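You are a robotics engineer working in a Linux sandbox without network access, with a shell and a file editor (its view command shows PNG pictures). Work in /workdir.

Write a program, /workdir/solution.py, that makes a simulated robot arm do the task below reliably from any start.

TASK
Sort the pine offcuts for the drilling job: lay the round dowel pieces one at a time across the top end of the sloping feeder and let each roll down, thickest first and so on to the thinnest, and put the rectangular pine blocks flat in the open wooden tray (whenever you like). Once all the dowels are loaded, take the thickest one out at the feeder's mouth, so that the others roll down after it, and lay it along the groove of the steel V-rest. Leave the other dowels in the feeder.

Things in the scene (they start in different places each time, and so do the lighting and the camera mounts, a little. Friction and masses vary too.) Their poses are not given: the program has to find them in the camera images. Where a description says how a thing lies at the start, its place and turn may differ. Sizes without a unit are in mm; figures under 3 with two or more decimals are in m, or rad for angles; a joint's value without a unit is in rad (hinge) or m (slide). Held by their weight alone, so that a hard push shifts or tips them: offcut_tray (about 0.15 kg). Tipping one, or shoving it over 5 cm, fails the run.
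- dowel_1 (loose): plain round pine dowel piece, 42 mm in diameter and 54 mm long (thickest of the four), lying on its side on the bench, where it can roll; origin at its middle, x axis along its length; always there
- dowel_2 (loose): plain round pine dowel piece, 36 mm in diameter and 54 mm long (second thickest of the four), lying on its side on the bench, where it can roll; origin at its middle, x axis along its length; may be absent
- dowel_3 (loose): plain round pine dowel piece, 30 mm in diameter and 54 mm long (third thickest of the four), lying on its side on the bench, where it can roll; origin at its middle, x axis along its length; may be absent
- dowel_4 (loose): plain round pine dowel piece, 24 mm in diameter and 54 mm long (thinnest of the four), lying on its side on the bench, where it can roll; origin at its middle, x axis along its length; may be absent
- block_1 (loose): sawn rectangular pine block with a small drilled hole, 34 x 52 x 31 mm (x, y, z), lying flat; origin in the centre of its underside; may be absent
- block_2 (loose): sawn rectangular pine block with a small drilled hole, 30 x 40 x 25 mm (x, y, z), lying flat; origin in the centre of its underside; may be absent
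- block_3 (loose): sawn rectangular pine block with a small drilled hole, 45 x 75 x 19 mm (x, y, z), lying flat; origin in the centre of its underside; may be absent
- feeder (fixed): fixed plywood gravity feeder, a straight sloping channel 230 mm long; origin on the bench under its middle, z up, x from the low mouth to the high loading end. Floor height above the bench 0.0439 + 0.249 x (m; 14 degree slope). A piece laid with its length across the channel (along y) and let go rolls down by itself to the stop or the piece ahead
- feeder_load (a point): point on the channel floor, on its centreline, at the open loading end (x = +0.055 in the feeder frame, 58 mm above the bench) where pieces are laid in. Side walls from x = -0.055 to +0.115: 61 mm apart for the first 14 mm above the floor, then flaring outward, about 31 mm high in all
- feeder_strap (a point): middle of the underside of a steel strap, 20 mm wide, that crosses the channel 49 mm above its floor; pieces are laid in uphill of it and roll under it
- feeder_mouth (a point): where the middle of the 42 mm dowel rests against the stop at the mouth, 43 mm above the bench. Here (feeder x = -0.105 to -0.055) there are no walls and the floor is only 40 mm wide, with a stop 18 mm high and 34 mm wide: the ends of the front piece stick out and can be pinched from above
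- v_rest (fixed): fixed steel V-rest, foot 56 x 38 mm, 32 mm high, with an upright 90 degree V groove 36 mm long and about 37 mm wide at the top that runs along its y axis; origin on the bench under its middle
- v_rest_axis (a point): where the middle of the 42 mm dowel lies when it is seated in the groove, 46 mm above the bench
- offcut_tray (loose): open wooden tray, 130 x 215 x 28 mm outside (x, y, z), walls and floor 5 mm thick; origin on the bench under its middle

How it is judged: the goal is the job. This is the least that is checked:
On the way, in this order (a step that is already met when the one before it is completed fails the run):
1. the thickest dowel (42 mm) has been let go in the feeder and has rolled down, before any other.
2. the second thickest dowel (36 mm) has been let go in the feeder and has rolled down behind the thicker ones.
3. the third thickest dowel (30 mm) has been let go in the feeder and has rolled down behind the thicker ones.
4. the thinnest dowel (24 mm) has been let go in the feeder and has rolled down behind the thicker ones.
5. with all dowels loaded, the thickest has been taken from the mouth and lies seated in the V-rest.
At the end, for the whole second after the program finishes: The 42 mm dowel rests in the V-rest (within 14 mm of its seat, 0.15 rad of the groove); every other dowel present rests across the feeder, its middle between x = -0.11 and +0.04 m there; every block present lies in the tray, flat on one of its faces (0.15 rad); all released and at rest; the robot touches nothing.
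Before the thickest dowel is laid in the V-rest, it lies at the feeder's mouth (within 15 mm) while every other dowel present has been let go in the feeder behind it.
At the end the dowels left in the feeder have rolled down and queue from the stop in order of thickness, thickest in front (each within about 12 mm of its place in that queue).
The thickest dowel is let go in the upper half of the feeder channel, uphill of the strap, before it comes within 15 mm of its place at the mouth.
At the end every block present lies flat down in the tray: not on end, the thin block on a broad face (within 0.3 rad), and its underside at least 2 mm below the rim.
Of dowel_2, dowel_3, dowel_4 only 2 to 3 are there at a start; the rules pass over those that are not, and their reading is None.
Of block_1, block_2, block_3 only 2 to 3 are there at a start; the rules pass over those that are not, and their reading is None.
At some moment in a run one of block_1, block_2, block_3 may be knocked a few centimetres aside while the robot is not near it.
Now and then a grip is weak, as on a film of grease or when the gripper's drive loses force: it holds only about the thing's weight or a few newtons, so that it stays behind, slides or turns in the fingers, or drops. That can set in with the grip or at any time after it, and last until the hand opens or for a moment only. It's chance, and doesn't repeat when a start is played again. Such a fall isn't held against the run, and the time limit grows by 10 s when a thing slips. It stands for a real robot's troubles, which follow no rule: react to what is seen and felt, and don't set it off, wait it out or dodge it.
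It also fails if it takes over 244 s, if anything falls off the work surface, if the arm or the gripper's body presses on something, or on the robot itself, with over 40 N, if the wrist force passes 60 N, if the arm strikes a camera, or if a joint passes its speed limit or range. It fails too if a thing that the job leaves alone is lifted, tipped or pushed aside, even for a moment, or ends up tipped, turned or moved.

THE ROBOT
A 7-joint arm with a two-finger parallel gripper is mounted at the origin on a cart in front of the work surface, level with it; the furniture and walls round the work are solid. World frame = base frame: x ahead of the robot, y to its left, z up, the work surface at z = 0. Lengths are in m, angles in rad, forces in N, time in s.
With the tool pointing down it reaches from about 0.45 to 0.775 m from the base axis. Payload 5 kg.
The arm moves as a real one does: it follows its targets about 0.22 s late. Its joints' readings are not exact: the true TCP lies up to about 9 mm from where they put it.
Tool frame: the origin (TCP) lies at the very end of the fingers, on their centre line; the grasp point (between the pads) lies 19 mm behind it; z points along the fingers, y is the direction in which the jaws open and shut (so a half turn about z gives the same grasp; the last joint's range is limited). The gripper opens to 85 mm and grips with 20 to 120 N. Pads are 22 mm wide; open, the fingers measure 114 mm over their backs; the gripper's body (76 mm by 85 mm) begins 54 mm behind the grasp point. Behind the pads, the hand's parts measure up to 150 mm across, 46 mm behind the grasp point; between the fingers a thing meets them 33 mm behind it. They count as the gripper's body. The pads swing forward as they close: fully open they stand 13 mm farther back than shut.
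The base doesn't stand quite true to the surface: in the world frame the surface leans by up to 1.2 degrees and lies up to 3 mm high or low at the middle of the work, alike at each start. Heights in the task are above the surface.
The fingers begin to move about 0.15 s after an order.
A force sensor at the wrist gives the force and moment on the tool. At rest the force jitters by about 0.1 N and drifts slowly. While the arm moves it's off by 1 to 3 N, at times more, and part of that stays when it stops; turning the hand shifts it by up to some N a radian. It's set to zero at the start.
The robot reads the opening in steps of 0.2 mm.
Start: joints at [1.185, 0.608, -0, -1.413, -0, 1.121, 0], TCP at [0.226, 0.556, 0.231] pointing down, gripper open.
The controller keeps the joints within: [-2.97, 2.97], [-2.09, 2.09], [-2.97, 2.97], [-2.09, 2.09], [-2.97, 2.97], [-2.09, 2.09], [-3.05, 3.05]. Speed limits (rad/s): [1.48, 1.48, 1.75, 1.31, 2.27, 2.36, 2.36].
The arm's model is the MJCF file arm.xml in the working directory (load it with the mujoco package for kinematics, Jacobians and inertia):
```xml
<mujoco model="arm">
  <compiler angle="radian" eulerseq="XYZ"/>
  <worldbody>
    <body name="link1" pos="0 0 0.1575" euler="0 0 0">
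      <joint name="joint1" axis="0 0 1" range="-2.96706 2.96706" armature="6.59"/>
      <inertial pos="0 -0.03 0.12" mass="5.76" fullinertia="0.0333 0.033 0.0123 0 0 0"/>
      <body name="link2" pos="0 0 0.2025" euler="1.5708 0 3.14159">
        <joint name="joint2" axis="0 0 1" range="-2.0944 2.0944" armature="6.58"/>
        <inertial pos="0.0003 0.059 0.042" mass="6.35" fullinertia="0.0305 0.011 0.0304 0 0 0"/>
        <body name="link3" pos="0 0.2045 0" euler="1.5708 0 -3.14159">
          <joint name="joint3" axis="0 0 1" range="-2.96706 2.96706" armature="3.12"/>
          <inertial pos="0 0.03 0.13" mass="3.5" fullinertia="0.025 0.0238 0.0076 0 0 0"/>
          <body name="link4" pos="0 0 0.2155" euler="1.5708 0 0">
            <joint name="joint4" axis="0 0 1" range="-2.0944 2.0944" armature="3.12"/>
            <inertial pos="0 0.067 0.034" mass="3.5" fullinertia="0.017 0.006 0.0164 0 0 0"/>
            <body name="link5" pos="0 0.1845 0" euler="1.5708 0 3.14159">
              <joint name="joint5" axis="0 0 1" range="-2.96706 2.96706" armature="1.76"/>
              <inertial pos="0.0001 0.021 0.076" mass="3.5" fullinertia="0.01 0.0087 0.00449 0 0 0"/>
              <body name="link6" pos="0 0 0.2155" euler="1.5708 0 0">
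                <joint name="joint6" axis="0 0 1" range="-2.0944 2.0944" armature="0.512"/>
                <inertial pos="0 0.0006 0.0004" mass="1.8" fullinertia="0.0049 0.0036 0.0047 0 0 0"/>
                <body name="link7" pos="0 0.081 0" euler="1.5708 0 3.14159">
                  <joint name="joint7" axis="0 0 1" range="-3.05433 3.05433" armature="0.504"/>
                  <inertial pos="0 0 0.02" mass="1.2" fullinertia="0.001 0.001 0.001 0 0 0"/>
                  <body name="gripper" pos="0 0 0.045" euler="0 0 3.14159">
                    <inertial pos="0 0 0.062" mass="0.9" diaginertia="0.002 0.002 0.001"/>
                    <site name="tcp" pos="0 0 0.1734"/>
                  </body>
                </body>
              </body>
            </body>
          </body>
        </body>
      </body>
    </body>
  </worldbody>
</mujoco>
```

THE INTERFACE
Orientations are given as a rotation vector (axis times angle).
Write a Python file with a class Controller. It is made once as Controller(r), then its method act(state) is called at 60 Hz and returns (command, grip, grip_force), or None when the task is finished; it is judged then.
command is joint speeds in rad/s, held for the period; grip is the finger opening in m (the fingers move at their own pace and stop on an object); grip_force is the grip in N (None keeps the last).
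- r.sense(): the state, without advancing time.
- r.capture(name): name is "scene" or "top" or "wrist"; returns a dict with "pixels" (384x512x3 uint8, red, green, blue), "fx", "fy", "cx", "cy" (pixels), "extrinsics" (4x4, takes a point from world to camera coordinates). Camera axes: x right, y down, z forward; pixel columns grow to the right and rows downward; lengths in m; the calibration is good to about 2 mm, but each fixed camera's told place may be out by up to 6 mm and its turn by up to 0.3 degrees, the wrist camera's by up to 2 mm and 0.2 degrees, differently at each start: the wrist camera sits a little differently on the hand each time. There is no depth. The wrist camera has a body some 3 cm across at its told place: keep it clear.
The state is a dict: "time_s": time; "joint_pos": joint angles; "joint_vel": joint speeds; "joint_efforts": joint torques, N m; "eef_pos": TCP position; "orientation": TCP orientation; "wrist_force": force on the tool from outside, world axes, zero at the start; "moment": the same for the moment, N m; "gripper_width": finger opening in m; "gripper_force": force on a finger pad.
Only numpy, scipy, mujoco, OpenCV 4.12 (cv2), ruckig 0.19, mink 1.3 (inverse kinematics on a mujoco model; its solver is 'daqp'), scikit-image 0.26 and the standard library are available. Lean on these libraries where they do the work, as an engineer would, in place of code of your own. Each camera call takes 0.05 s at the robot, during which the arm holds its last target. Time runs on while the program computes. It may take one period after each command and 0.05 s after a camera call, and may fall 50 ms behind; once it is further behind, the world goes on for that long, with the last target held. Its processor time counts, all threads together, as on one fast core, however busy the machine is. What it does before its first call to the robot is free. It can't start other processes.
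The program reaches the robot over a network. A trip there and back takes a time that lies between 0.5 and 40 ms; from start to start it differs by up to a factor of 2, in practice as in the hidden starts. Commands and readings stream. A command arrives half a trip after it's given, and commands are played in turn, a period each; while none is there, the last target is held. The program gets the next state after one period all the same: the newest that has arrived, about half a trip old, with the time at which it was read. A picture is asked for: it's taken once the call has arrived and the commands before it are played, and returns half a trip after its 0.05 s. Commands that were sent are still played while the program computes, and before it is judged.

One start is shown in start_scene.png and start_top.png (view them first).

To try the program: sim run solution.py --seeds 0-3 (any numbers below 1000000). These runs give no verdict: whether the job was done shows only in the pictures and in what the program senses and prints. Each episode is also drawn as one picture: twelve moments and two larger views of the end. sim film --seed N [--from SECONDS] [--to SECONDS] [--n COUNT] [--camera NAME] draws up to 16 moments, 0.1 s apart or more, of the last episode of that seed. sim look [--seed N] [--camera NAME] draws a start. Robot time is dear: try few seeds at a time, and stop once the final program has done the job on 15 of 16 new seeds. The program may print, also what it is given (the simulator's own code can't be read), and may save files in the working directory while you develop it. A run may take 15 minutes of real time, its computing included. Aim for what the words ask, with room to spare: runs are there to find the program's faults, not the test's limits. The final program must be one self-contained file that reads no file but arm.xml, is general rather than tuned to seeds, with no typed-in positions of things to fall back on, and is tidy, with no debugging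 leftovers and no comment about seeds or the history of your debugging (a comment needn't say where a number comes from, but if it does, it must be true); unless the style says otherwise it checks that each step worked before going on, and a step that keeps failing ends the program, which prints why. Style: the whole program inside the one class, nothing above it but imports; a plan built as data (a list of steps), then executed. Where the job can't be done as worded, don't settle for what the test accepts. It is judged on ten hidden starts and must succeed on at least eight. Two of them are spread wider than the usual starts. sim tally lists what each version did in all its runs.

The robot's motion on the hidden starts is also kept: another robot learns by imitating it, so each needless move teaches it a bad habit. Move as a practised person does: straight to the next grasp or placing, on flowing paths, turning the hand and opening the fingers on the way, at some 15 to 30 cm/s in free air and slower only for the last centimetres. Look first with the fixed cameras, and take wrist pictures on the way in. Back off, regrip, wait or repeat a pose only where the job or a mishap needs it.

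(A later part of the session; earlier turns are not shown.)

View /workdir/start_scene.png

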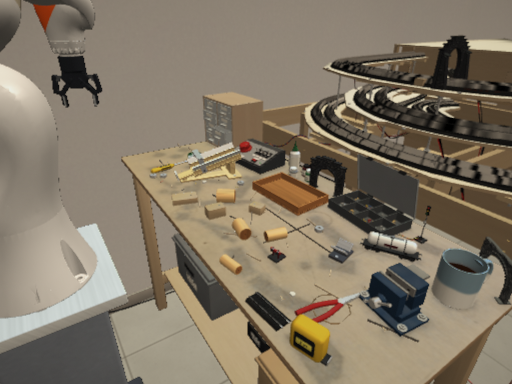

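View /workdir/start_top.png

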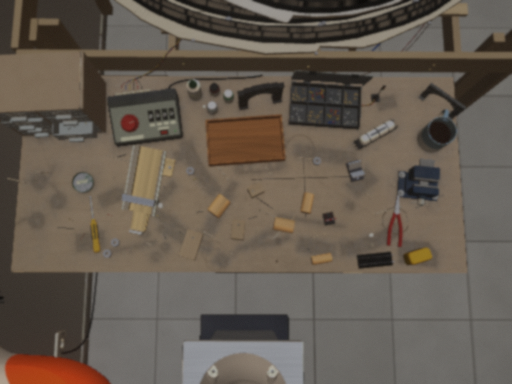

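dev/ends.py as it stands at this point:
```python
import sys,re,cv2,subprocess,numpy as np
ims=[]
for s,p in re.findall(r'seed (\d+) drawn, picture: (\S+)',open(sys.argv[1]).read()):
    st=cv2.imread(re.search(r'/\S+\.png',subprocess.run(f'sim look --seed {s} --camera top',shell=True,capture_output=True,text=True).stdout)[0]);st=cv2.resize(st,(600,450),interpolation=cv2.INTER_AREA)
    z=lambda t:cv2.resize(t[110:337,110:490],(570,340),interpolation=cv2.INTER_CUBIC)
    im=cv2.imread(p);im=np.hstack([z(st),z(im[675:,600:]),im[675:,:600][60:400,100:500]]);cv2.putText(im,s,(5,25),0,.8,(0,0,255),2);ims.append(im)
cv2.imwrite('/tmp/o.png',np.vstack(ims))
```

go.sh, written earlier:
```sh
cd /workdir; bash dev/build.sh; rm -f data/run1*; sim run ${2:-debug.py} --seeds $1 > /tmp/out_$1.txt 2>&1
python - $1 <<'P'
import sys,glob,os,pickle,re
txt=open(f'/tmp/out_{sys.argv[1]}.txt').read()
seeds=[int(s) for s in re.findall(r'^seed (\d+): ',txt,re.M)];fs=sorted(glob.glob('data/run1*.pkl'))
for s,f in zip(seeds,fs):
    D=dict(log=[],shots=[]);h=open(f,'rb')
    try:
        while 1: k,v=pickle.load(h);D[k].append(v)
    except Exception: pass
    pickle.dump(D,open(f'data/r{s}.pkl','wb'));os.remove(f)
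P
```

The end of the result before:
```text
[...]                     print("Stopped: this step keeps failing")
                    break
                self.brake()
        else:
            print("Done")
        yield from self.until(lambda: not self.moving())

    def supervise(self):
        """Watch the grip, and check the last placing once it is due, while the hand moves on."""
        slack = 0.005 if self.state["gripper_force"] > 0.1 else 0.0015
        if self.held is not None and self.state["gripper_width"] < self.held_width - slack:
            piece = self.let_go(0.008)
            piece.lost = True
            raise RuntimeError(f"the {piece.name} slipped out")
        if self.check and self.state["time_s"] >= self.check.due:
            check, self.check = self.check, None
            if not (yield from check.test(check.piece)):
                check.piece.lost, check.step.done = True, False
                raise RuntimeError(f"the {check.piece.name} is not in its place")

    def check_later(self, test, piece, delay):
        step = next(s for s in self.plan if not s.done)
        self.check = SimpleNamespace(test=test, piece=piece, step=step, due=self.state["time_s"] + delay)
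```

```bash
cd /workdir; grep -n "gripper_force" solution.py; awk '/def close_on|def clasp|def grasp\(|def pick|def close/{p=1;c=0} p{print; if(++c>55)p=0}' solution.py | head -150
```

```bash
cd /workdir; sim run solution.py --seeds 140 2>&1 | tee /tmp/replay140.txt
```

```text
127:        slack = 0.005 if self.state["gripper_force"] > 0.1 else 0.0015
    def pick(self, piece, by_ends, next_yaw):
        """Sweep to a piece, correcting the aim from two sightings on the way in, and grip it. The
        first picture is taken at speed and may be too blurred to count."""
        pictures, sightings, grasp = 0, 0, None
        while sightings < 2:
            grasp = yield from self.choose_grasp(piece, by_ends, next_yaw, grasp)
            goal = self.grasp_pose(piece, grasp)
            standoff = 2 * self.rest_height(piece, piece.T) + (0.003 if sightings else 0.03)
            yield from self.approach(goal, goal[:3, 2], standoff, 0.026, grasp.opening)
            if pictures:
                yield from self.until(self.nearly_there)
            else:
                yield from self.until(lambda: self.check is None and self.in_view(piece.T[:3, 3], 0.07))
            before = piece.T
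            if (yield from self.sight_piece(piece, self.look("wrist"), 0.01 if piece.sighted else 0.024)):
                sightings += 1
            elif pictures:
                piece.lost = True
                raise RuntimeError(f"the {piece.name} is not where it was")
            pictures += 1
        if np.linalg.norm((piece.T - before)[:2, 3]) > 0.01 or piece.T[:3, grasp.axis] @ before[:3, grasp.axis] < 0.97:
            raise RuntimeError(f"the {piece.name} has moved")
        if (yield from self.descend(self.grasp_pose(piece, grasp), 0.0, 5.0)) > 0.006:
            yield from self.back_off(0.05)
            raise RuntimeError(f"the fingers were stopped above the {piece.name}")
        width = yield from self.close_fingers(grasp.width)
        if abs(width - grasp.width) > 0.003:
            self.grip = grasp.opening
            yield from self.pause(0.35)
            yield from self.back_off(0.07)
            piece.lost = True
            raise RuntimeError(f"the fingers closed to {width * 1000:.0f} mm on the {piece.name}")
        self.held, self.held_width = piece, width
        self.in_hand = np.linalg.inv(self.hand()) @ piece.T
        self.in_hand[1, 3] = self.pad_centre

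    def put(self, fixture, target, opening):
        """Carry the held piece to the hand pose target(), set it down by feel and withdraw."""
        seen = not fixture
        goal = target()
        for early in (True, False):
            if not self.reachable(goal):
                raise RuntimeError(f"the hand cannot get the {self.held.name} to its place")
            yield from self.approach(goal, self.way_down(goal), 0.05 if early else 0.034, 0.01)
            yield from self.until((lambda: self.in_view(goal[:3, 3], 0.0)) if early else self.nearly_there)
            view = self.look("wrist")
            if fixture:
                seen |= yield from self.sight(fixture, view, 0.01 if fixture.sighted else 0.022)
            yield from self.sight_held(view)
            goal = target()
            if fixture is self.tray:
                yield from self.follow_stowed([view])
                solids = self.solids_of(self.stowed())
                if solids and self.distance(self.apply(goal, np.vstack(self.load_clouds())), solids).min() < 0.001:
                    raise RuntimeError("the chosen place in the tray is taken")
            if fixture is self.feeder and not self.held_well(by_ends=False):
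    def close_fingers(self, expected):
        """Close briskly to near the expected width and gently from there, since the pads swing
        forward and would press the piece into its support. Returns the opening at which they stop."""
        for width in np.arange(expected + 0.005, expected - 0.008, -0.001):
            self.grip = width
            yield
        self.grip = 0.0
        widths = deque(maxlen=5)
        for _ in range(90):
            yield
            widths.append(self.state["gripper_width"])
            if len(widths) == 5 and np.ptp(widths) < 0.0003 and widths[-1] < expected + 0.003:
                break
        return widths[-1]

    # ---------------------------------------------------------------- moving

    def hand(self):
        return self.frame(self.state["eef_pos"], self.state["orientation"])

    def commanded(self):
        return self.from_coordinates(self.path.current_position)

    def from_coordinates(self, pose):
        return self.frame(pose[:3], Rotation.from_euler("ZXY", pose[3:]).as_rotvec()) @ self.DOWN

    @staticmethod
    def near_azimuth(yaw, T):
        """Yaw counted from the arm's own direction, which keeps the last joint in its range."""
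        azimuth = np.arctan2(T[1, 3], T[0, 3])
        return azimuth + (yaw - azimuth + np.pi) % (2 * np.pi) - np.pi

    def coordinates(self, hand):
        yaw, roll, pitch = Rotation.from_matrix((hand @ self.DOWN)[:3, :3]).as_euler("ZXY")
        return np.array([*hand[:3, 3], self.near_azimuth(yaw, hand), roll, pitch])

    def aim(self, hand, speed=CRUISE, rise_first=False):
        """Head for a new goal; the motion under way blends into it."""
        self.line = None
        self.path.target_position = self.coordinates(hand)
        modes = [ruckig.Synchronization.Time] * 6
        if rise_first:
            modes[2] = ruckig.Synchronization.No
        self.path.per_dof_synchronization = modes
        way = np.subtract(self.path.target_position[:3], self.path.current_position[:3])
        share = (np.abs(way).max() + 1e-9) / (np.linalg.norm(way) + 1e-9)
        self.path.max_velocity = [speed * share] * 3 + [1.6, 0.7, 0.7]

    def glide(self):
        """Once near the line of approach, move the aim down it ever more slowly. It passes the
        standoff only when the hand is on the line."""
        line = self.line
        height, off = self.on_line(self.commanded())
        if line.gap is None:
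            if off > 0.025:
                return
```

```text
seed 140: ran (64.01 s, 1.37 s of it while the program computed)
  peaks (forces smoothed over 0.04 s; joint_speed as a share of its limit): {'wrist_N': 15.48, 'joint_speed': 0.74}
  printed:
    7.1 s, load: the 42 mm dowel slipped out
    Done
seed 140 drawn, picture: /workdir/pics/film_132_140.png
1 run
```

```bash
cd /workdir; awk '/def grasp_pose|def grasps|def grasp_options|def descend|def choose_grasp/{p=1;c=0} p{print; if(++c>42)p=0}' solution.py; cat dev/go.sh dev/note.py; ls logs* 2>/dev/null | head; cat dev/plot.py
```

```text
    def grasp_pose(self, piece, grasp):
        """Hand pose for a grasp, with the fingertips as low as is safe."""
        yaw = self.grasp_yaw(piece, grasp)
        hand = self.from_coordinates([0, 0, 0, yaw, grasp.roll, grasp.pitch])
        dip = (grasp.opening / 2 + 0.008) * abs(hand[2, 1]) + 0.011 * abs(hand[2, 0])
        height = self.rest_height(piece, piece.T)
        if not self.lies_well(piece, piece.T):
            below, least = piece.size[self.level_axes(piece).sum() - grasp.axis] / 2 - 0.003, -0.003
        elif piece.kind == "dowel":
            below, least = max(height - 0.007, 0.0065), 0.0015
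        else:
            below, least = height - 0.008, -0.004
        depth = min((below - dip) / -hand[2, 2], 0.014)
        hand[:3, 3] = piece.T[:3, 3] + hand[:3, :3] @ (0, -self.pad_centre, depth + self.setback(grasp.width))
        hand[:3, 3] += grasp.shift * np.array([np.cos(yaw), np.sin(yaw), 0])
        return hand if depth > least else None

    def grasp_options(self, piece, by_ends):
        """(cost, grasp) for the ways to take a piece. One that stands on end is taken at a slant,
        so that the opposite slant lays it down."""
        standing = not self.lies_well(piece, piece.T)
        axes = self.level_axes(piece)
        for axis, turn, slack in itertools.product(axes, (-np.pi / 2, np.pi / 2), (0.022, 0.012)):
            width, length = piece.size[axis], piece.size[axes.sum() - axis]
            at_ends = piece.kind == "dowel" and axis == 0
            cost = 0.5 * (slack < 0.02)
            cost += 8 * (at_ends != by_ends) if piece.kind == "dowel" else 50 * width
            if standing:
                ways = [(0, pitch, 0) for pitch in (-0.75, 0.75) if piece.kind == "dowel" or length < 0.036]
            elif piece.kind == "dowel" and not at_ends:
                ways = [(roll, 0, shift) for roll in (0, -0.12, 0.12, -0.25, 0.25) for shift in (0, -0.01, 0.01)]
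            else:
                ways = [(0, 0.25, 0), (0, 0.45, 0)]
                if not at_ends:
                    end = length / 2
                    ways += [(0, 0, shift) for shift in (end / 2 - 0.004, end - 0.009, end - 0.004, end)]
                    ways += [(roll, pitch, end - 0.002) for roll in (0, -0.1, 0.1) for pitch in (0.12, 0.25)]
                ways = [(0, 0, 0)] + [(roll, s * pitch, s * shift) for roll, pitch, shift in ways for s in (-1, 1)]
                if abs(piece.T[2, axis]) > 0.12:
                    roll = np.arcsin(piece.T[2, axis]) * -np.sign(turn)
                    ways = [(roll, pitch, shift) for _, pitch, shift in ways] + ways
            for roll, pitch, shift in ways:
                askew = abs(piece.T[2, axis] + np.sin(roll) * np.sign(turn)) * (piece.kind == "block" or at_ends)
                yield cost + 6 * (abs(roll) + abs(pitch)) + 80 * abs(shift) + 20 * askew, SimpleNamespace(
                    axis=axis, turn=turn, roll=roll, pitch=pitch, shift=shift, width=width,
                    opening=min(width + slack, 0.085))

    def choose_grasp(self, piece, by_ends, next_yaw, chosen):
        """The plainest grasp with the least turning that leaves room round the hand. One chosen
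        before is kept while it will do."""
        options = []
        for cost, grasp in self.grasp_options(piece, by_ends):
            yaw = self.near_azimuth(self.grasp_yaw(piece, grasp), piece.T)
            turning = abs(yaw - self.path.current_position[3]) + (0 if next_yaw is None else abs(yaw - next_yaw))
            options.append(((cost + 0.4 * turning) * (grasp != chosen), grasp))
        best_gap, best = 0.0, None
        for _, grasp in sorted(options, key=lambda o: o[0]):
            hand = self.grasp_pose(piece, grasp)
            if hand is not None and self.reachable(hand):
                gap = self.clearance(self.hand_cloud(grasp.opening), hand, hand[:3, 2], piece, best_gap)
                if gap > best_gap + 0.0005:
                    best_gap, best = gap, grasp
                if gap > (0.003 if grasp == chosen else 0.006):
                    break
            yield from self.share_time()
        if best is None:
            piece.lost = True
            raise RuntimeError(f"there is no room to grasp the {piece.name}")
        return best

    def held_well(self, by_ends):
        """A dowel fits between the feeder's walls only if held square across its round, and into the
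        V-rest only if held by its ends. A block must go into the tray with the hand fairly upright."""
        up, level = self.held_axes()
        return abs(level[int(by_ends)]) > 0.93 if up is None else abs(up[2]) > 0.87

    def aligned(self, hand, own, wanted, centre):
        """The least turn of the hand that brings a direction fixed in it onto the wanted one (either
        way round), placed so that the held piece's middle is at the centre."""
        now = hand[:3, :3] @ own
        turn = Rotation.align_vectors(wanted * np.sign(now @ wanted), now)[0]
        hand = self.frame(rotvec=turn.as_rotvec()) @ hand
        hand[:3, 3] = centre - hand[:3, :3] @ self.in_hand[:3, 3]
        return hand

    def hand_at_feeder(self):
        """Square to the sloping floor, with the camera where it sees the channel on the way out."""
        T = self.channel_pose(self.held, self.LOAD_AT)
        hand = self.channel() @ self.frame(rotvec=(0, 0, np.pi / 2)) @ self.DOWN
        return self.aligned(hand, self.in_hand[:3, 0], T[:3, 0], T[:3, 3])
    def descend(self, goal, beyond, touch):
        """Carry on down to a little beyond the corrected goal, or until the hand feels this force.
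        Returns how far short of the goal it stopped."""
        down, line = self.line.way, self.line
        line.gap += (goal - line.goal)[:3, 3] @ down
        line.goal, line.stop = goal, -beyond
        rest, deadline = np.median(self.forces, axis=0), self.state["time_s"] + 5
        while True:
            yield
            short = (goal - self.hand())[:3, 3] @ down
            push = (rest - self.state["wrist_force"]) @ down
            if push > touch + 4 * (short > 0.008):
                self.halt(self.frame(-np.clip(0.6 * short, 0.001, 0.004) * down) @ self.hand())
                break
            if push < 1.5:
                rest = np.median(self.forces, axis=0)
            if short < 0.0015 - beyond or self.state["time_s"] > deadline:
                break
        return short

    def back_off(self, distance):
        """Start back along the pads; returns once the next move may blend in."""
        self.aim(self.frame(-distance * self.way_down(self.commanded())) @ self.commanded(), 0.22)
        yield from self.until(lambda: self.remaining() < 0.6 * distance)

    # ---------------------------------------------------------------- geometry

    @staticmethod
    def frame(position=(0, 0, 0), rotvec=(0, 0, 0)):
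        T = np.eye(4)
        T[:3, :3] = cv2.Rodrigues(np.array(rotvec, float))[0]
        T[:3, 3] = position
        return T

    @staticmethod
    def apply(T, points):
        return points @ T[:3, :3].T + T[:3, 3]

    @staticmethod
    def heading(T):
        return np.arctan2(T[1, 0], T[0, 0])

    def turned(self, T, yaw):
cd /workdir; bash dev/build.sh; rm -f data/run1*; sim run ${2:-debug.py} --seeds $1 > /tmp/out_$1.txt 2>&1
python - $1 <<'P'
import sys,glob,os,pickle,re
txt=open(f'/tmp/out_{sys.argv[1]}.txt').read()
seeds=[int(s) for s in re.findall(r'^seed (\d+): ',txt,re.M)];fs=sorted(glob.glob('data/run1*.pkl'))
ends={int(s):float(t) for s,t in re.findall(r'^seed (\d+): .*?\(([\d.]+) s[,)]',txt,re.M)};R=[]
for f in fs:
    D=dict(log=[],shots=[]);h=open(f,'rb')
    try:
        while 1: k,v=pickle.load(h);D[k].append(v)
    except Exception: pass
    R.append(D);os.remove(f)
for s,D in zip(sorted(ends,key=ends.get),sorted(R,key=lambda D:D['log'][-1][0]['time_s'])): pickle.dump(D,open(f'data/r{s}.pkl','wb'))
P

    def note(self, *a):
        import pickle
        if not hasattr(self, 'dbg'): self.dbg = dict(shots=[], log=[]); self.fh = open(f'/workdir/data/run{time.time():.2f}.pkl' if type(self.robot).__name__ != 'Fake' else '/dev/null', 'wb', buffering=0); np.set_printoptions(precision=3, suppress=True, linewidth=170)
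        if a[0] == 'tick':
            self.fh.write(pickle.dumps(('log', (self.state, list(self.path.current_position), self.grip)))); return
        if a[0] == 'shot':
            self.dbg['shots'].append(0); self.fh.write(pickle.dumps(('shots', (a[1], self.state, [(t.name, t.T.copy()) for t in self.things], self.held and (self.held.name, self.in_hand.copy()))))); return
        if a[0] == 'views': self.views = a[1:]; return
        if a[0] in ('end', 'sizes'):
            return
        if getattr(self, 'verbose', 1):
            print(f"{self.state['time_s']:.2f} #{len(self.dbg['shots']) - 1}", *[x[:3, 3] if getattr(x, 'shape', 0) == (4, 4) and x[3, 3] == 1 else round(float(x), 4) if isinstance(x, (float, np.floating)) else [y if isinstance(y, str) else float(y) for y in x] if isinstance(x, list) else {k: round(float(v), 3) for k, v in vars(x).items()} if isinstance(x, SimpleNamespace) else x for x in a])
import pickle,sys,cv2,numpy as np
D=pickle.load(open(sys.argv[1],'rb'));L=D['log']
t=np.array([s['time_s'] for s,_,_ in L]);P=np.array([s['eef_pos'] for s,_,_ in L]);F=np.array([s['wrist_force'] for s,_,_ in L]);W=np.array([s['gripper_width'] for s,_,_ in L]);C=np.array([c for _,c,_ in L]);GF=np.array([s['gripper_force'] for s,_,_ in L])
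V=np.r_[0,np.linalg.norm(np.diff(P,axis=0),axis=1)/np.maximum(np.diff(t),1e-3)]
t0,t1=(float(sys.argv[2]),float(sys.argv[3])) if len(sys.argv)>2 else (0,t[-1])
im=np.full((1000,1800,3),255,'u1')
def pl(y,lo,hi,row,col): cv2.polylines(im,[np.c_[(t-t0)/(t1-t0)*1800,row*250+245-(np.clip(y,lo,hi)-lo)/(hi-lo)*240].astype('i4')],0,col,1,cv2.LINE_AA)
for s in range(int(t0),int(t1)+1): x=int((s-t0)/(t1-t0)*1800);cv2.line(im,(x,0),(x,1000),(230,)*3);cv2.putText(im,str(s),(x,12),0,.35,0)
for r in range(4): cv2.line(im,(0,r*250+245),(1800,r*250+245),(150,)*3)
pl(P[:,2],0,.24,0,(255,0,0));pl(C[:,2],0,.24,0,(0,160,0));pl(V,0,.4,1,(0,0,0));pl(F[:,2],-10,50,2,(255,0,0));pl(F[:,0],-10,50,2,(0,0,255));pl(F[:,1],-10,50,2,(0,160,0));pl(W,0,.09,3,(0,0,0));pl(GF,0,90,3,(0,0,255));pl(C[:,3],-3.2,3.2,3,(0,160,0))
cv2.imwrite('/tmp/p.png',im)
```

```bash
cd /workdir; cat > /tmp/lifts.py <<'E'
import pickle,glob,numpy as np,os
for f in sorted(glob.glob('data/r[0-9]*.pkl'),key=os.path.getmtime)[-12:]:
    L=pickle.load(open(f,'rb'))['log']
    t=np.array([s['time_s'] for s,_,_ in L]);Z=np.array([s['eef_pos'][2] for s,_,_ in L]);W=np.array([s['gripper_width'] for s,_,_ in L]);GF=np.array([s['gripper_force'] for s,_,_ in L]);G=np.array([g for _,_,g in L]);F=np.array([s['wrist_force'][2] for s,_,_ in L])
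    print(f)
    for i in np.nonzero((G[1:]==0)&(G[:-1]>0))[0]:
        c=i+np.argmax(GF[i:]>1); z=Z[c:c+12].min(); j=c+np.argmax(Z[c:]>z+0.002)
        if j+40<len(t): print(f'  t {t[c]:.2f} w {W[j]*1e3:.1f} z {z*1e3:.1f} contact->lift {t[j]-t[c]:.2f} GF',np.round(GF[c:j+25:4]),'Fz',round(F[c:j].max()-F[i],1),'w later',round(W[j+40]*1e3,1))
E
python /tmp/lifts.py
```

```bash
cd /workdir; cp solution.py /tmp/final_6d83.py; bash dev/go.sh 140; md5sum solution.py; grep -E "seed|slipped|Done" /tmp/out_140.txt; python - <<'E'
import pickle,numpy as np
L=pickle.load(open('/workdir/data/r140.pkl','rb'))['log']
for s,c,g in L[::2]:
    if 5.7<s['time_s']<7.6: print(f"{s['time_s']:.2f} z {s['eef_pos'][2]*1e3:.1f} cmd {c[2]*1e3:.1f} g {g*1e3:.0f} w {s['gripper_width']*1e3:.1f} gf {s['gripper_force']:.1f} F",np.round(s['wrist_force'],1))
E
```

```text
data/r11.pkl
  t 5.50 w 41.2 z 3.2 contact->lift 0.32 GF [25. 22. 22. 22. 22. 22. 22. 22. 22. 22. 22.] Fz 12.3 w later 41.2
  t 14.84 w 35.3 z 3.2 contact->lift 0.32 GF [25. 22. 22. 22. 22. 22. 22. 22. 22. 22. 22.] Fz 9.6 w later 35.3
  t 20.64 w 23.0 z 2.9 contact->lift 0.32 GF [24. 23. 23. 23. 22. 22. 22. 22. 22. 22. 22.] Fz 10.6 w later 23.0
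  t 26.90 w 33.6 z -0.8 contact->lift 0.37 GF [ 5. 38. 36. 36. 31. 23. 23. 23. 23. 23. 23. 23.] Fz 30.7 w later 33.6
  t 35.51 w 29.6 z 0.9 contact->lift 0.50 GF [ 9. 20. 41. 42. 42. 32. 22. 22. 22. 22. 22. 22. 22.] Fz 26.8 w later 29.6
  t 42.53 w 53.8 z 27.1 contact->lift 0.32 GF [23. 26. 26. 26. 26. 26. 26. 26. 26. 26. 26.] Fz 12.0 w later 53.8
  t 48.40 w 53.8 z 2.7 contact->lift 0.32 GF [23. 26. 26. 26. 25. 25. 25. 25. 25. 25. 25.] Fz 13.6 w later 53.8
data/r13.pkl
  t 5.92 w 41.2 z 7.2 contact->lift 0.32 GF [25. 22. 22. 22. 22. 22. 22. 22. 22. 22. 22.] Fz 11.9 w later 41.2
  t 14.98 w 35.1 z 3.9 contact->lift 0.32 GF [25. 23. 23. 22. 22. 22. 22. 22. 22. 22. 22.] Fz 13.2 w later 35.2
  t 19.88 w 35.1 z 4.6 contact->lift 0.32 GF [25. 22. 22. 22. 22. 22. 22. 22. 22. 22. 22.] Fz 12.3 w later 35.2
  t 26.89 w 29.1 z 4.6 contact->lift 0.32 GF [25. 23. 23. 22. 22. 22. 22. 22. 22. 22. 22.] Fz 12.2 w later 29.1
  t 35.29 w 23.9 z 9.2 contact->lift 0.32 GF [24. 23. 23. 23.  6.  1.  0.  0.  0.  0.  0.] Fz 9.6 w later 55.7
  t 38.31 w 23.0 z 9.0 contact->lift 0.32 GF [24. 23. 23. 23. 23. 23. 23. 23. 23. 23. 23.] Fz 9.3 w later 23.0
  t 43.88 w 23.0 z 7.5 contact->lift 0.33 GF [ 8. 22. 22. 22. 22. 22. 22. 22. 22. 22. 22. 22.] Fz 6.4 w later 23.0
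  t 53.18 w 33.6 z 5.1 contact->lift 0.32 GF [24. 22. 22. 21. 22. 22. 22. 22. 22. 22. 22.] Fz 19.4 w later 37.2
  t 57.03 w 33.8 z 4.5 contact->lift 0.32 GF [22. 21. 21. 21. 22. 22. 22. 22. 22. 22. 22.] Fz 18.4 w later 33.8
  t 63.84 w 39.7 z 0.7 contact->lift 0.42 GF [24. 21. 21. 21. 22. 22. 22. 22. 22. 22. 22.] Fz 24.4 w later 31.4
  t 68.11 w 29.6 z 2.3 contact->lift 0.42 GF [27. 25. 25. 24. 24. 24. 24. 24. 24. 24. 24.] Fz 18.6 w later 29.6
  t 75.83 w 53.8 z 28.7 contact->lift 0.32 GF [22. 26. 25. 25. 25. 25. 25. 25. 25. 25. 25.] Fz 14.3 w later 53.8
  t 81.61 w 41.2 z 5.3 contact->lift 0.32 GF [25. 22. 22. 22. 22. 22. 22. 22. 22. 22. 22.] Fz 14.8 w later 41.2
  t 87.91 w 53.8 z 4.9 contact->lift 0.32 GF [23. 27. 27. 27. 26. 26. 26. 26. 26. 26. 26.] Fz 12.1 w later 53.8
data/r16.pkl
  t 5.85 w 41.2 z 8.3 contact->lift 0.32 GF [25. 22. 22. 22. 22. 22. 22. 22. 22. 22. 22.] Fz 13.2 w later 41.2
  t 13.88 w 35.1 z 4.7 contact->lift 0.32 GF [25. 23. 23. 22. 22. 22. 22. 22. 22. 22. 22.] Fz 13.3 w later 35.2
  t 21.00 w 23.0 z 7.1 contact->lift 0.32 GF [24. 23. 23. 23. 22. 22. 22. 22. 22. 22. 22.] Fz 10.8 w later 23.0
  t 27.73 w 44.5 z 3.7 contact->lift 0.32 GF [24. 22. 22. 22. 22. 22. 22. 23. 23. 23. 23.] Fz 27.2 w later 44.5
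  t 34.06 w 33.6 z 3.8 contact->lift 0.42 GF [25. 23. 23. 23. 22. 22. 22. 22. 22. 22. 22.] Fz 23.3 w later 33.6
  t 41.17 w 53.8 z 26.5 contact->lift 0.32 GF [24. 29. 29. 29. 29. 29. 29. 29. 29. 29. 29.] Fz 4.9 w later 53.8
data/r17.pkl
  t 5.20 w 41.2 z 5.7 contact->lift 0.32 GF [25. 22. 22. 22. 22. 22. 22. 22. 22. 22. 22.] Fz 14.8 w later 41.2
  t 12.84 w 35.1 z 4.5 contact->lift 0.32 GF [25. 23. 23. 22. 22. 22. 22. 22. 22. 22. 22.] Fz 13.0 w later 35.2
  t 20.49 w 29.1 z 4.2 contact->lift 0.32 GF [25. 23. 23. 23. 22. 22. 22. 22. 22. 22. 22.] Fz 11.9 w later 29.1
  t 28.58 w 33.6 z 4.6 contact->lift 0.32 GF [25. 23. 23. 23. 22. 22. 22. 22. 22. 22. 22.] Fz 20.2 w later 33.6
  t 35.85 w 29.6 z 1.9 contact->lift 0.42 GF [26. 24. 24. 23. 23. 23. 23. 23. 23. 23. 23.] Fz 23.8 w later 29.8
  t 44.05 w 53.8 z 30.3 contact->lift 0.32 GF [21. 24. 24. 24. 24. 24. 24. 24. 24. 24. 24.] Fz 16.2 w later 53.8
data/r15.pkl
  t 5.38 w 41.2 z 3.1 contact->lift 0.32 GF [25. 22. 22. 22. 22. 22. 22. 22. 22. 22. 22.] Fz 11.7 w later 41.2
  t 12.47 w 35.1 z 3.7 contact->lift 0.32 GF [25. 22. 22. 22. 22. 22. 22. 22. 22. 22. 22.] Fz 12.3 w later 35.2
  t 19.48 w 29.1 z 2.4 contact->lift 0.32 GF [25. 23. 23. 22. 22. 22. 22. 22. 22. 22. 22.] Fz 11.5 w later 29.1
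  t 28.36 w 44.5 z -0.2 contact->lift 0.32 GF [24. 22. 22. 22. 22. 23. 23. 23. 23. 23. 23.] Fz 26.1 w later 44.5
  t 34.94 w 33.6 z 5.7 contact->lift 0.42 GF [24. 22. 22. 21. 22. 22. 22. 22. 22. 22. 22.] Fz 18.2 w later 33.6
  t 41.25 w 29.6 z 5.3 contact->lift 0.42 GF [24. 22. 22. 22. 22. 22. 22. 22. 22. 22. 22.] Fz 18.9 w later 29.6
  t 48.47 w 53.8 z 28.3 contact->lift 0.32 GF [22. 25. 25. 24. 24. 24. 24. 24. 24. 24. 24.] Fz 18.0 w later 53.8
data/r14.pkl
  t 5.41 w 41.2 z 6.3 contact->lift 0.32 GF [25. 22. 22. 22. 22. 22. 22. 22. 22. 22. 22.] Fz 13.2 w later 41.2
  t 13.42 w 35.1 z 4.2 contact->lift 0.32 GF [25. 22. 22. 22. 22. 22. 22. 22. 22. 22. 22.] Fz 12.3 w later 35.2
  t 20.66 w 29.1 z 4.1 contact->lift 0.32 GF [25. 23. 23. 23. 22. 22. 22. 22. 22. 22. 22.] Fz 12.0 w later 29.1
  t 26.76 w 23.0 z 7.1 contact->lift 0.32 GF [24. 23. 23. 23. 22. 22. 22. 22. 22. 22. 22.] Fz 9.6 w later 23.0
  t 33.77 w 44.5 z 0.5 contact->lift 0.32 GF [23. 21. 21. 21. 23. 23. 23. 23. 23. 23. 23.] Fz 28.7 w later 44.5
  t 41.03 w 33.6 z 2.1 contact->lift 0.42 GF [27. 26. 26. 25. 25. 25. 25. 25. 25. 25. 25.] Fz 15.1 w later 33.6
  t 48.91 w 53.8 z 29.4 contact->lift 0.32 GF [22. 25. 25. 24. 24. 24. 24. 24. 24. 24. 24.] Fz 15.6 w later 53.8
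data/r102.pkl
  t 4.73 w 41.2 z 3.7 contact->lift 0.32 GF [25. 22. 22. 22. 22. 22. 22. 22. 22. 22. 22.] Fz 12.5 w later 41.2
  t 12.38 w 35.3 z 6.1 contact->lift 0.32 GF [25. 22. 22. 22. 22. 22. 22. 22. 22. 22. 22.] Fz 9.7 w later 35.3
  t 20.31 w 23.2 z 4.8 contact->lift 0.33 GF [ 8. 21. 22. 21. 22. 22. 22. 22. 22. 22. 22. 22.] Fz 6.3 w later 23.2
  t 27.32 w 44.7 z -0.8 contact->lift 0.33 GF [ 2. 28. 29. 28. 22. 22. 22. 23. 23. 23. 23. 23.] Fz 22.9 w later 44.7
  t 33.58 w 33.6 z 1.6 contact->lift 0.42 GF [23. 22. 23. 22. 22. 22. 22. 22. 22. 22. 22.] Fz 17.9 w later 33.6
  t 40.72 w 53.8 z 27.3 contact->lift 0.32 GF [23. 26. 26. 26. 26. 26. 26. 26. 26. 26. 26.] Fz 12.6 w later 53.8
data/r103.pkl
  t 5.28 w 41.2 z 4.6 contact->lift 0.32 GF [25. 23. 23. 22. 22. 22. 22. 22. 22. 22. 22.] Fz 12.6 w later 41.2
  t 13.68 w 35.1 z 5.8 contact->lift 0.32 GF [25. 22. 22. 22. 22. 22. 22. 22. 22. 22. 22.] Fz 13.9 w later 35.2
  t 22.54 w 29.1 z 6.2 contact->lift 0.32 GF [24. 23. 23. 23. 22. 22. 22. 22. 22. 22. 22.] Fz 12.6 w later 29.1
  t 30.95 w 33.6 z 6.3 contact->lift 0.32 GF [24. 22. 22. 22. 22. 22. 22. 22. 22. 22. 22.] Fz 21.4 w later 33.6
  t 38.83 w 29.4 z 11.0 contact->lift 0.48 GF [ 5.  2. 22. 22. 22. 22. 22. 22. 22. 22. 22. 22.] Fz 7.4 w later 29.4
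  t 46.53 w 53.8 z 27.2 contact->lift 0.32 GF [22. 24. 24. 24. 24. 24. 24. 24. 24. 24. 24.] Fz 15.3 w later 53.8
data/r105.pkl
  t 6.22 w 41.2 z 4.5 contact->lift 0.32 GF [25. 22. 22. 22. 22. 22. 22. 22. 22. 22. 22.] Fz 12.9 w later 41.2
  t 13.22 w 35.7 z 6.8 contact->lift 0.32 GF [25. 22. 22. 22. 12.  8.  7.  7.  7.  7.  7.] Fz 12.6 w later 35.7
  t 20.32 w 29.1 z 7.5 contact->lift 0.32 GF [24. 23. 23. 22. 22. 22. 22. 22. 22. 22. 22.] Fz 12.0 w later 29.1
  t 27.11 w 23.0 z 5.5 contact->lift 0.32 GF [24. 23. 23. 23. 22. 22. 22. 22. 22. 22. 22.] Fz 10.9 w later 23.0
  t 34.67 w 33.6 z 6.7 contact->lift 0.32 GF [24. 22. 22. 22. 22. 22. 22. 22. 22. 22. 22.] Fz 20.6 w later 33.6
  t 41.69 w 29.4 z 4.6 contact->lift 0.43 GF [26. 24. 24. 23. 22. 22. 22. 22. 22. 22. 22.] Fz 24.5 w later 29.4
  t 49.47 w 53.8 z 24.7 contact->lift 0.32 GF [23. 25. 25. 25. 24. 24. 24. 24. 24. 24. 24.] Fz 16.5 w later 53.8
data/r104.pkl
  t 6.28 w 41.2 z 9.4 contact->lift 0.32 GF [24. 23. 23. 22. 22. 22. 22. 22. 22. 22. 22.] Fz 15.0 w later 41.2
  t 14.64 w 35.1 z 6.9 contact->lift 0.32 GF [25. 23. 23. 22. 22. 22. 22. 22. 22. 22. 22.] Fz 13.7 w later 35.2
  t 22.32 w 29.1 z 8.1 contact->lift 0.32 GF [24. 23. 23. 23. 22. 22. 22. 22. 22. 22. 22.] Fz 11.8 w later 29.1
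  t 28.92 w 44.5 z 3.5 contact->lift 0.32 GF [23. 21. 21. 21. 23. 23. 23. 23. 23. 23. 23.] Fz 32.2 w later 44.5
  t 36.45 w 51.7 z 3.3 contact->lift 0.42 GF [25. 23. 23. 22. 23. 23. 23. 23. 23. 23. 23.] Fz 26.2 w later 51.7
  t 43.11 w 29.6 z 4.4 contact->lift 0.42 GF [25. 22. 23. 22. 22. 22. 22. 22. 22. 22. 22.] Fz 21.4 w later 29.6
  t 51.60 w 53.8 z 30.1 contact->lift 0.32 GF [21. 21. 21. 22. 23. 23. 23. 23. 23. 23. 23.] Fz 14.9 w later 53.8
data/r106.pkl
  t 6.51 w 41.2 z 5.7 contact->lift 0.32 GF [25. 23. 23. 22. 22. 22. 22. 22. 22. 22. 22.] Fz 13.1 w later 41.2
  t 14.48 w 35.1 z 8.2 contact->lift 0.32 GF [25. 22. 22. 22. 22. 22. 22. 22. 22. 22. 22.] Fz 13.1 w later 35.2
  t 22.92 w 23.0 z 6.0 contact->lift 0.32 GF [24. 23. 23. 23. 22. 22. 22. 22. 22. 22. 22.] Fz 10.8 w later 23.0
  t 30.91 w 74.3 z -2.5 contact->lift 0.32 GF [17. 21. 21. 22. 26. 26. 26. 26. 26. 26. 26.] Fz 28.1 w later 74.3
  t 37.99 w 33.6 z 6.7 contact->lift 0.42 GF [26. 24. 24. 23. 23. 23. 23. 23. 23. 23. 23.] Fz 17.9 w later 33.6
  t 44.94 w 29.6 z 7.4 contact->lift 0.42 GF [25. 23. 23. 22. 22. 22. 22. 22. 22. 22. 22.] Fz 21.5 w later 29.6
  t 52.91 w 53.8 z 29.3 contact->lift 0.32 GF [22. 25. 25. 25. 25. 25. 25. 25. 25. 25. 25.] Fz 13.6 w later 53.8
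data/r111.pkl
  t 6.42 w 41.6 z 5.7 contact->lift 0.32 GF [25. 22. 22. 23. 12.  8.  7.  7.  7.  7.  7.] Fz 13.9 w later 41.6
  t 18.43 w 29.1 z 10.8 contact->lift 0.32 GF [24. 23. 23. 22. 22. 22. 22. 22.  6.  1. 26.] Fz 10.8 w later 28.9
  t 27.07 w 23.0 z 5.9 contact->lift 0.32 GF [24. 23. 23. 23. 22. 22. 22. 22. 22. 22. 22.] Fz 10.5 w later 23.0
  t 34.28 w 44.5 z 4.3 contact->lift 0.32 GF [23. 22. 22. 22. 23. 23. 23. 23. 23. 23. 23.] Fz 26.3 w later 44.5
  t 42.02 w 33.6 z 4.4 contact->lift 0.42 GF [20. 21. 21. 21. 22. 22. 22. 22. 22. 22. 22.] Fz 20.8 w later 33.6
  t 49.51 w 29.6 z 4.6 contact->lift 0.42 GF [25. 23. 23. 23. 22. 22. 22. 22. 22. 22. 22.] Fz 23.1 w later 29.6
  t 57.54 w 53.8 z 28.6 contact->lift 0.32 GF [22. 26. 26. 26. 26. 26. 26. 26. 26. 26. 26.] Fz 11.7 w later 53.8
```

```text
6d831b5cbf0e60b35ffdd59efa2f034f  solution.py
seed 140: ran (64.38 s, 1.88 s of it while the program computed)
    16.4 s, load: the 36 mm dowel slipped out
    Done
seed 140 drawn, picture: /workdir/pics/film_133_140.png
5.72 z 70.6 cmd 56.1 g 64 w 64.0 gf 0.0 F [ 0.2 -0.8 -0.2]
5.76 z 68.7 cmd 52.4 g 64 w 64.0 gf 0.0 F [ 0.  -0.3  0.1]
5.79 z 66.5 cmd 48.7 g 64 w 64.0 gf 0.0 F [-0.3 -0.6  0.6]
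5.83 z 64.1 cmd 45.0 g 64 w 64.0 gf 0.0 F [-1.1  0.4  0. ]
5.86 z 61.4 cmd 41.3 g 64 w 64.0 gf 0.0 F [-1.1  0.   0.6]
5.89 z 58.5 cmd 37.7 g 64 w 64.0 gf 0.0 F [-0.7 -0.2  0.8]
5.92 z 55.3 cmd 34.4 g 64 w 64.0 gf 0.0 F [-0.6 -0.2  0.4]
5.96 z 52.1 cmd 31.3 g 64 w 64.0 gf 0.0 F [-0.2 -0.2 -0.2]
5.99 z 48.8 cmd 28.6 g 64 w 64.0 gf 0.0 F [-0.7  0.4  0.1]
6.03 z 45.5 cmd 26.3 g 64 w 64.0 gf 0.0 F [-0.8 -0.3 -0.5]
6.06 z 42.2 cmd 24.4 g 64 w 64.0 gf 0.0 F [-0.6 -0.7 -0.7]
6.09 z 39.1 cmd 22.8 g 64 w 64.0 gf 0.0 F [ 0.4 -0.4 -0.4]
6.12 z 36.1 cmd 21.5 g 64 w 64.0 gf 0.0 F [ 0.8 -0.4 -0.5]
6.16 z 33.3 cmd 20.3 g 64 w 64.0 gf 0.0 F [ 0.2 -0.1 -0.3]
6.19 z 30.9 cmd 19.3 g 64 w 64.0 gf 0.0 F [ 0.5 -1.1 -0.5]
6.22 z 28.6 cmd 18.3 g 64 w 64.0 gf 0.0 F [ 1.  -0.2  0. ]
6.26 z 26.6 cmd 17.3 g 64 w 64.0 gf 0.0 F [ 0.1 -0.8 -0. ]
6.29 z 24.9 cmd 16.4 g 64 w 64.0 gf 0.0 F [ 0.1 -0.7 -0.8]
6.33 z 23.3 cmd 15.4 g 64 w 64.0 gf 0.0 F [-0.2 -0.6 -0.9]
6.36 z 21.9 cmd 14.5 g 64 w 64.0 gf 0.0 F [-0.6 -0.7  0. ]
6.39 z 20.5 cmd 13.5 g 64 w 64.0 gf 0.0 F [-0.2 -0.6 -0.7]
6.42 z 19.3 cmd 12.6 g 64 w 64.0 gf 0.0 F [ 0.2 -0.7 -0.2]
6.46 z 18.2 cmd 11.7 g 64 w 64.0 gf 0.0 F [ 0.  -0.4 -0. ]
6.49 z 17.1 cmd 10.8 g 64 w 64.0 gf 0.0 F [0.  0.1 0.6]
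6.53 z 16.0 cmd 9.9 g 64 w 64.0 gf 0.0 F [-0.6  0.   0.1]
6.56 z 15.0 cmd 9.0 g 64 w 64.0 gf 0.0 F [-0.8  0.3  0.1]
6.59 z 14.0 cmd 8.2 g 64 w 64.0 gf 0.0 F [0.2 0.1 0.1]
6.62 z 13.0 cmd 7.6 g 64 w 64.0 gf 0.0 F [ 0.2  0.  -0.1]
6.66 z 12.1 cmd 7.4 g 64 w 64.0 gf 0.0 F [ 0.3  0.2 -0.2]
6.69 z 11.2 cmd 7.4 g 64 w 64.0 gf 0.0 F [ 0.4  0.5 -0.4]
6.72 z 10.4 cmd 7.4 g 64 w 64.0 gf 0.0 F [ 0.4  0.7 -0.4]
6.76 z 9.7 cmd 7.4 g 64 w 64.0 gf 0.0 F [-0.   0.4 -0.7]
6.79 z 9.2 cmd 7.4 g 64 w 64.0 gf 0.0 F [ 0.  -0.  -0.2]
6.83 z 8.7 cmd 7.4 g 64 w 64.0 gf 0.0 F [-0.1  0.1 -0.2]
6.86 z 8.4 cmd 7.4 g 46 w 64.0 gf 0.0 F [-0.4 -0.1 -0.1]
6.89 z 8.1 cmd 7.4 g 44 w 64.0 gf 0.0 F [-0.2 -0.2  0.1]
6.92 z 8.0 cmd 7.4 g 42 w 64.0 gf 0.0 F [-0.3 -0.2 -0.1]
6.96 z 7.8 cmd 7.4 g 40 w 64.0 gf 0.0 F [-0.2 -0.  -0.3]
6.99 z 7.7 cmd 7.4 g 38 w 62.7 gf 0.0 F [-0.1 -0.2 -0.2]
7.03 z 7.6 cmd 7.4 g 36 w 58.1 gf 0.0 F [-0.1  0.  -0.4]
7.06 z 7.6 cmd 7.4 g 0 w 53.4 gf 0.0 F [-0.  -0.2 -0.3]
7.09 z 7.5 cmd 7.4 g 0 w 48.5 gf 0.0 F [-0.  -0.  -0.1]
7.12 z 7.5 cmd 7.4 g 0 w 43.3 gf 0.0 F [ 0.1 -0.  -0.3]
7.16 z 7.5 cmd 7.4 g 0 w 41.2 gf 22.0 F [-0.6  0.2  6.8]
7.19 z 7.6 cmd 7.4 g 0 w 41.2 gf 22.0 F [-0.9  0.3  5.1]
7.22 z 7.6 cmd 7.4 g 0 w 41.2 gf 22.0 F [-1.1  0.1  5.3]
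7.26 z 7.6 cmd 7.6 g 0 w 41.2 gf 22.0 F [-1.   0.3  5.6]
7.29 z 7.6 cmd 8.4 g 0 w 41.2 gf 22.0 F [-1.2  0.2  5.5]
7.33 z 7.6 cmd 10.1 g 0 w 41.2 gf 21.9 F [-1.   0.1  4.5]
7.36 z 7.7 cmd 13.0 g 0 w 41.2 gf 22.2 F [-0.4 -0.   0.6]
7.39 z 7.9 cmd 17.3 g 0 w 41.2 gf 22.3 F [-0.5 -0.2 -1. ]
7.42 z 8.5 cmd 22.8 g 0 w 41.2 gf 22.3 F [-0.2 -0.7 -1.4]
7.46 z 9.6 cmd 29.3 g 0 w 41.2 gf 22.3 F [-0.6 -0.2 -1.7]
7.49 z 11.5 cmd 36.4 g 0 w 41.2 gf 22.3 F [-1.  -0.7 -1.6]
7.53 z 14.1 cmd 43.7 g 0 w 41.2 gf 22.3 F [-0.3 -0.3 -2.3]
7.56 z 17.6 cmd 51.1 g 0 w 41.2 gf 22.3 F [ 0.5  0.7 -2.1]
7.59 z 21.9 cmd 58.6 g 0 w 41.2 gf 22.3 F [ 0.1  0.3 -1.9]
```

```bash
cd /workdir; md5sum solution.py; sim run solution.py --seeds 151-155 2>&1 | tee /tmp/f151.txt | grep -vE "drawn|printed"; python dev/ends.py /tmp/f151.txt
```

View /tmp/o.png

```text
6d831b5cbf0e60b35ffdd59efa2f034f  solution.py
seed 151: ran (58.64 s, 1.54 s of it while the program computed)
  peaks (forces smoothed over 0.04 s; joint_speed as a share of its limit): {'wrist_N': 23.46, 'joint_speed': 0.59}
    Done
seed 152: ran (67.14 s, 1.15 s of it while the program computed)
  peaks (forces smoothed over 0.04 s; joint_speed as a share of its limit): {'wrist_N': 25.71, 'joint_speed': 0.75}
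    Done
seed 153: ran (58.21 s, 0.86 s of it while the program computed)
  peaks (forces smoothed over 0.04 s; joint_speed as a share of its limit): {'wrist_N': 26.36, 'joint_speed': 0.75}
    Done
seed 154: ran (56.17 s, 1.93 s of it while the program computed)
  peaks (forces smoothed over 0.04 s; joint_speed as a share of its limit): {'wrist_N': 32.52, 'joint_speed': 0.72}
    Done
seed 155: ran (50.6 s, 1.27 s of it while the program computed)
  peaks (forces smoothed over 0.04 s; joint_speed as a share of its limit): {'wrist_N': 28.64, 'joint_speed': 0.75}
    Done
5 run
```

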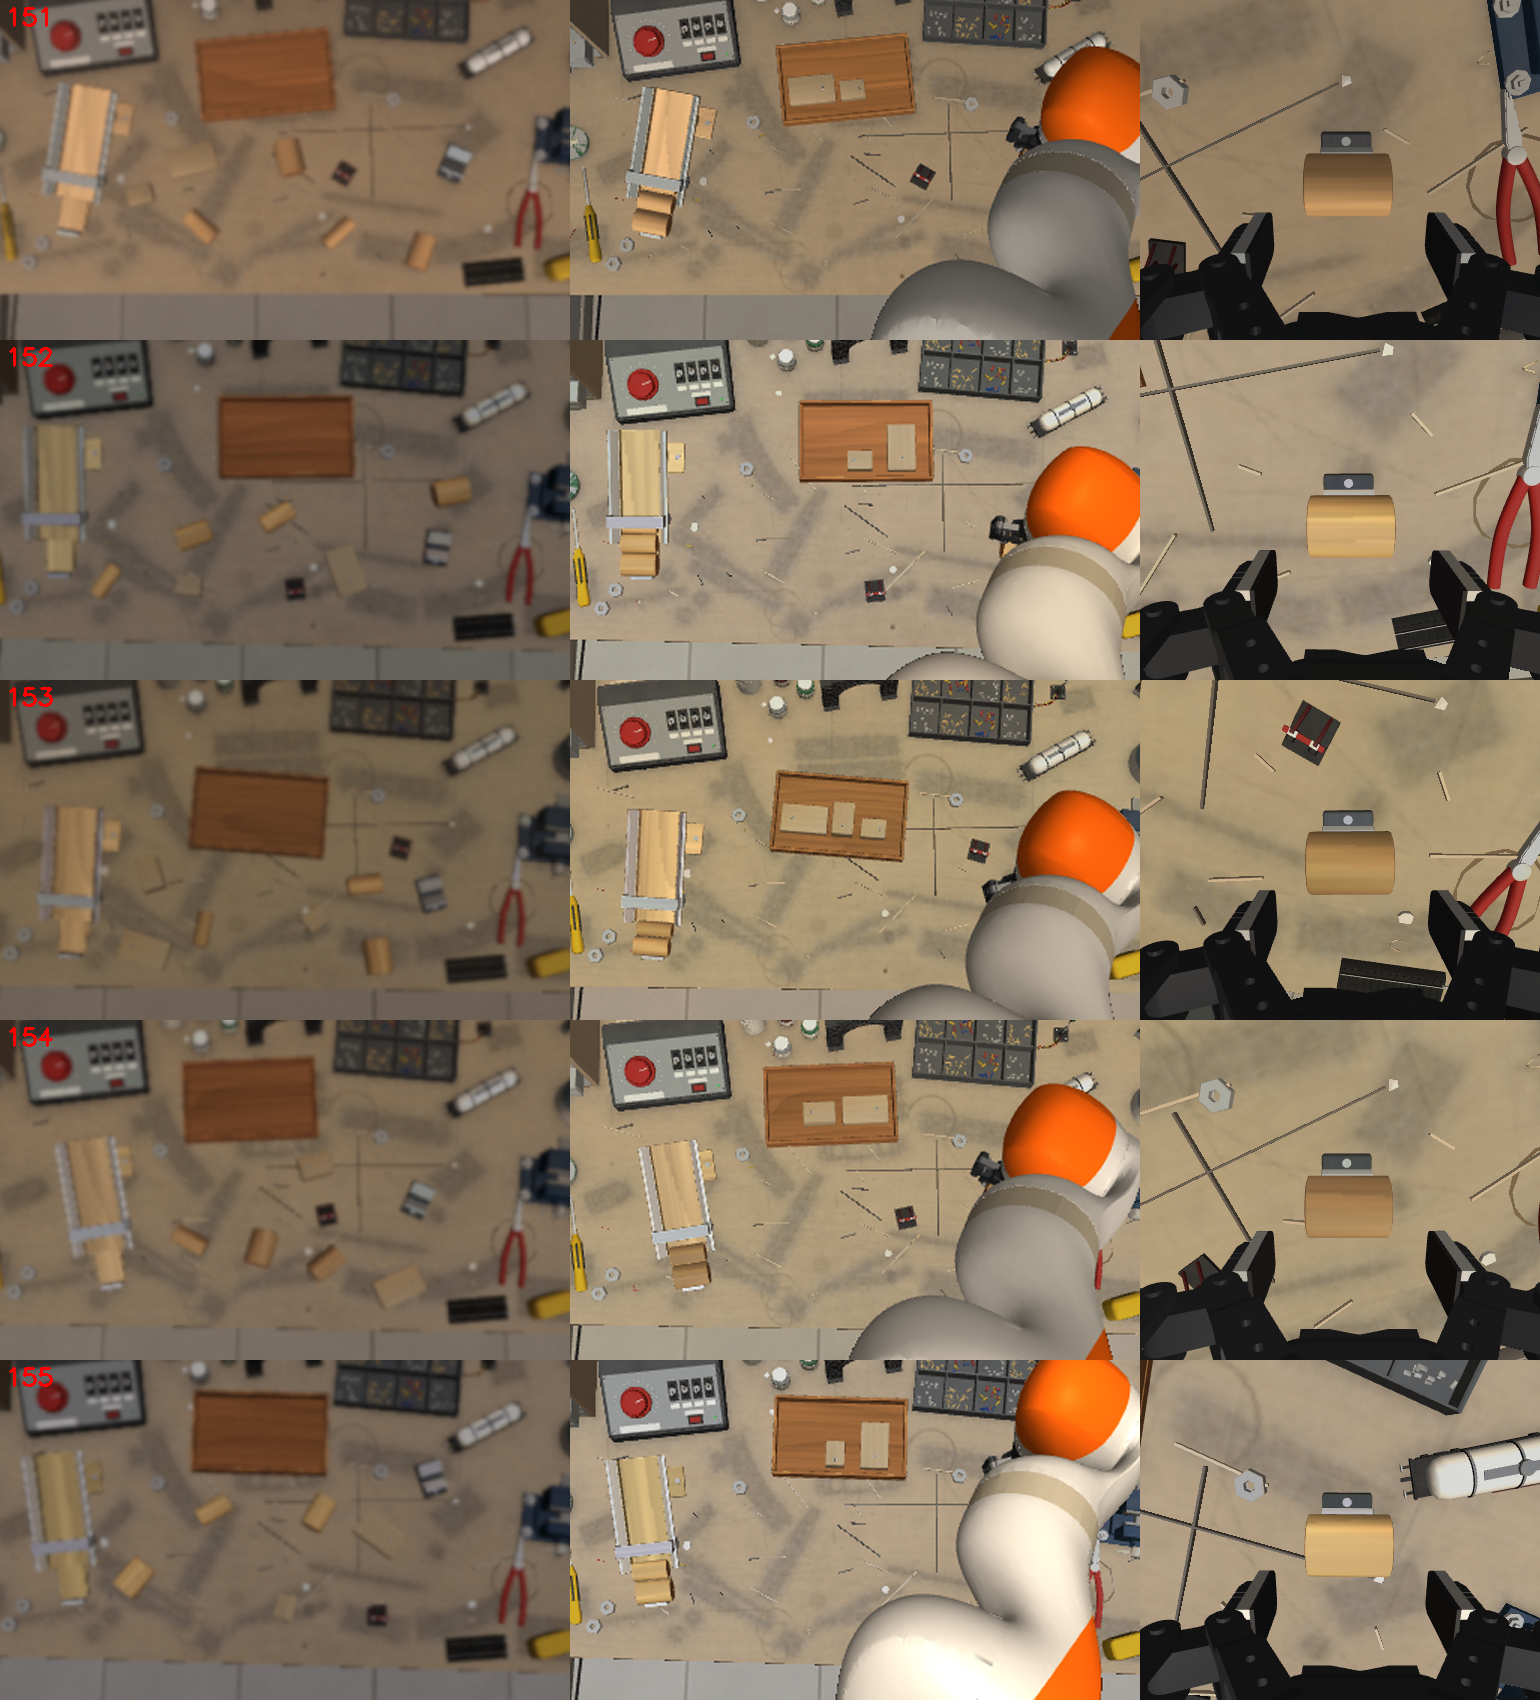

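```bash
cd /workdir; sim tally | tail -60; md5sum solution.py; grep -nE "seed|debug|note\(|open\(" solution.py; cat /tmp/f14*.txt /tmp/f151.txt | grep -E "^seed [0-9]+:|peaks|^    " | tail -70
```

```text
versions 1-8: 82 runs
version 9, debug_drop.py: 3 runs, on seeds 8-10; peak wrist force 61 N, highest fall 100 mm, largest shift of a thing to be left alone 1 mm
version 10, debug_drop.py: 3 runs, on seeds 11-13; peak wrist force 62 N, highest fall 87 mm, largest shift of a thing to be left alone 0 mm
version 11, debug.py: 4 runs, on seeds 14-17; peak wrist force 29 N, highest fall 1 mm, largest shift of a thing to be left alone 0 mm
version 12, solution.py: 4 runs, on seeds 100-103; peak wrist force 65 N, highest fall 1 mm, largest shift of a thing to be left alone 0 mm
version 13, debug.py: 2 runs, on seeds 102-103; peak wrist force 64 N, highest fall 2 mm, largest shift of a thing to be left alone 0 mm
version 14, debug.py: 4 runs, on seeds 103-106; peak wrist force 30 N, highest fall 1 mm, largest shift of a thing to be left alone 0 mm
version 15, solution.py: 6 runs, on seeds 110-115; peak wrist force 28 N, highest fall 2 mm, largest shift of a thing to be left alone 0 mm
version 16, debug.py: 1 runs, on seeds 111; peak wrist force 30 N, highest fall 1 mm, largest shift of a thing to be left alone 0 mm
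version 17, solution.py: 6 runs, on seeds 120-125; peak wrist force 29 N, highest fall 2 mm, largest shift of a thing to be left alone 0 mm
version 18, solution.py: 5 runs, on seeds 130-134; peak wrist force 30 N, highest fall 1 mm, largest shift of a thing to be left alone 0 mm
version 19, solution.py as it stands: 17 runs, on seeds 140-155; peak wrist force 32 N, highest fall 7 mm, largest shift of a thing to be left alone 0 mm
version 20, debug.py: 1 runs, on seeds 140; peak wrist force 15 N, highest fall 1 mm, largest shift of a thing to be left alone 0 mm
6d831b5cbf0e60b35ffdd59efa2f034f  solution.py
seed 151: ran (58.64 s, 1.54 s of it while the program computed)
  peaks (forces smoothed over 0.04 s; joint_speed as a share of its limit): {'wrist_N': 23.46, 'joint_speed': 0.59}
    Done
seed 152: ran (67.14 s, 1.15 s of it while the program computed)
  peaks (forces smoothed over 0.04 s; joint_speed as a share of its limit): {'wrist_N': 25.71, 'joint_speed': 0.75}
    Done
seed 153: ran (58.21 s, 0.86 s of it while the program computed)
  peaks (forces smoothed over 0.04 s; joint_speed as a share of its limit): {'wrist_N': 26.36, 'joint_speed': 0.75}
    Done
seed 154: ran (56.17 s, 1.93 s of it while the program computed)
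  peaks (forces smoothed over 0.04 s; joint_speed as a share of its limit): {'wrist_N': 32.52, 'joint_speed': 0.72}
    Done
seed 155: ran (50.6 s, 1.27 s of it while the program computed)
  peaks (forces smoothed over 0.04 s; joint_speed as a share of its limit): {'wrist_N': 28.64, 'joint_speed': 0.75}
    Done
cat: '/tmp/f14*.txt': No such file or directory
```

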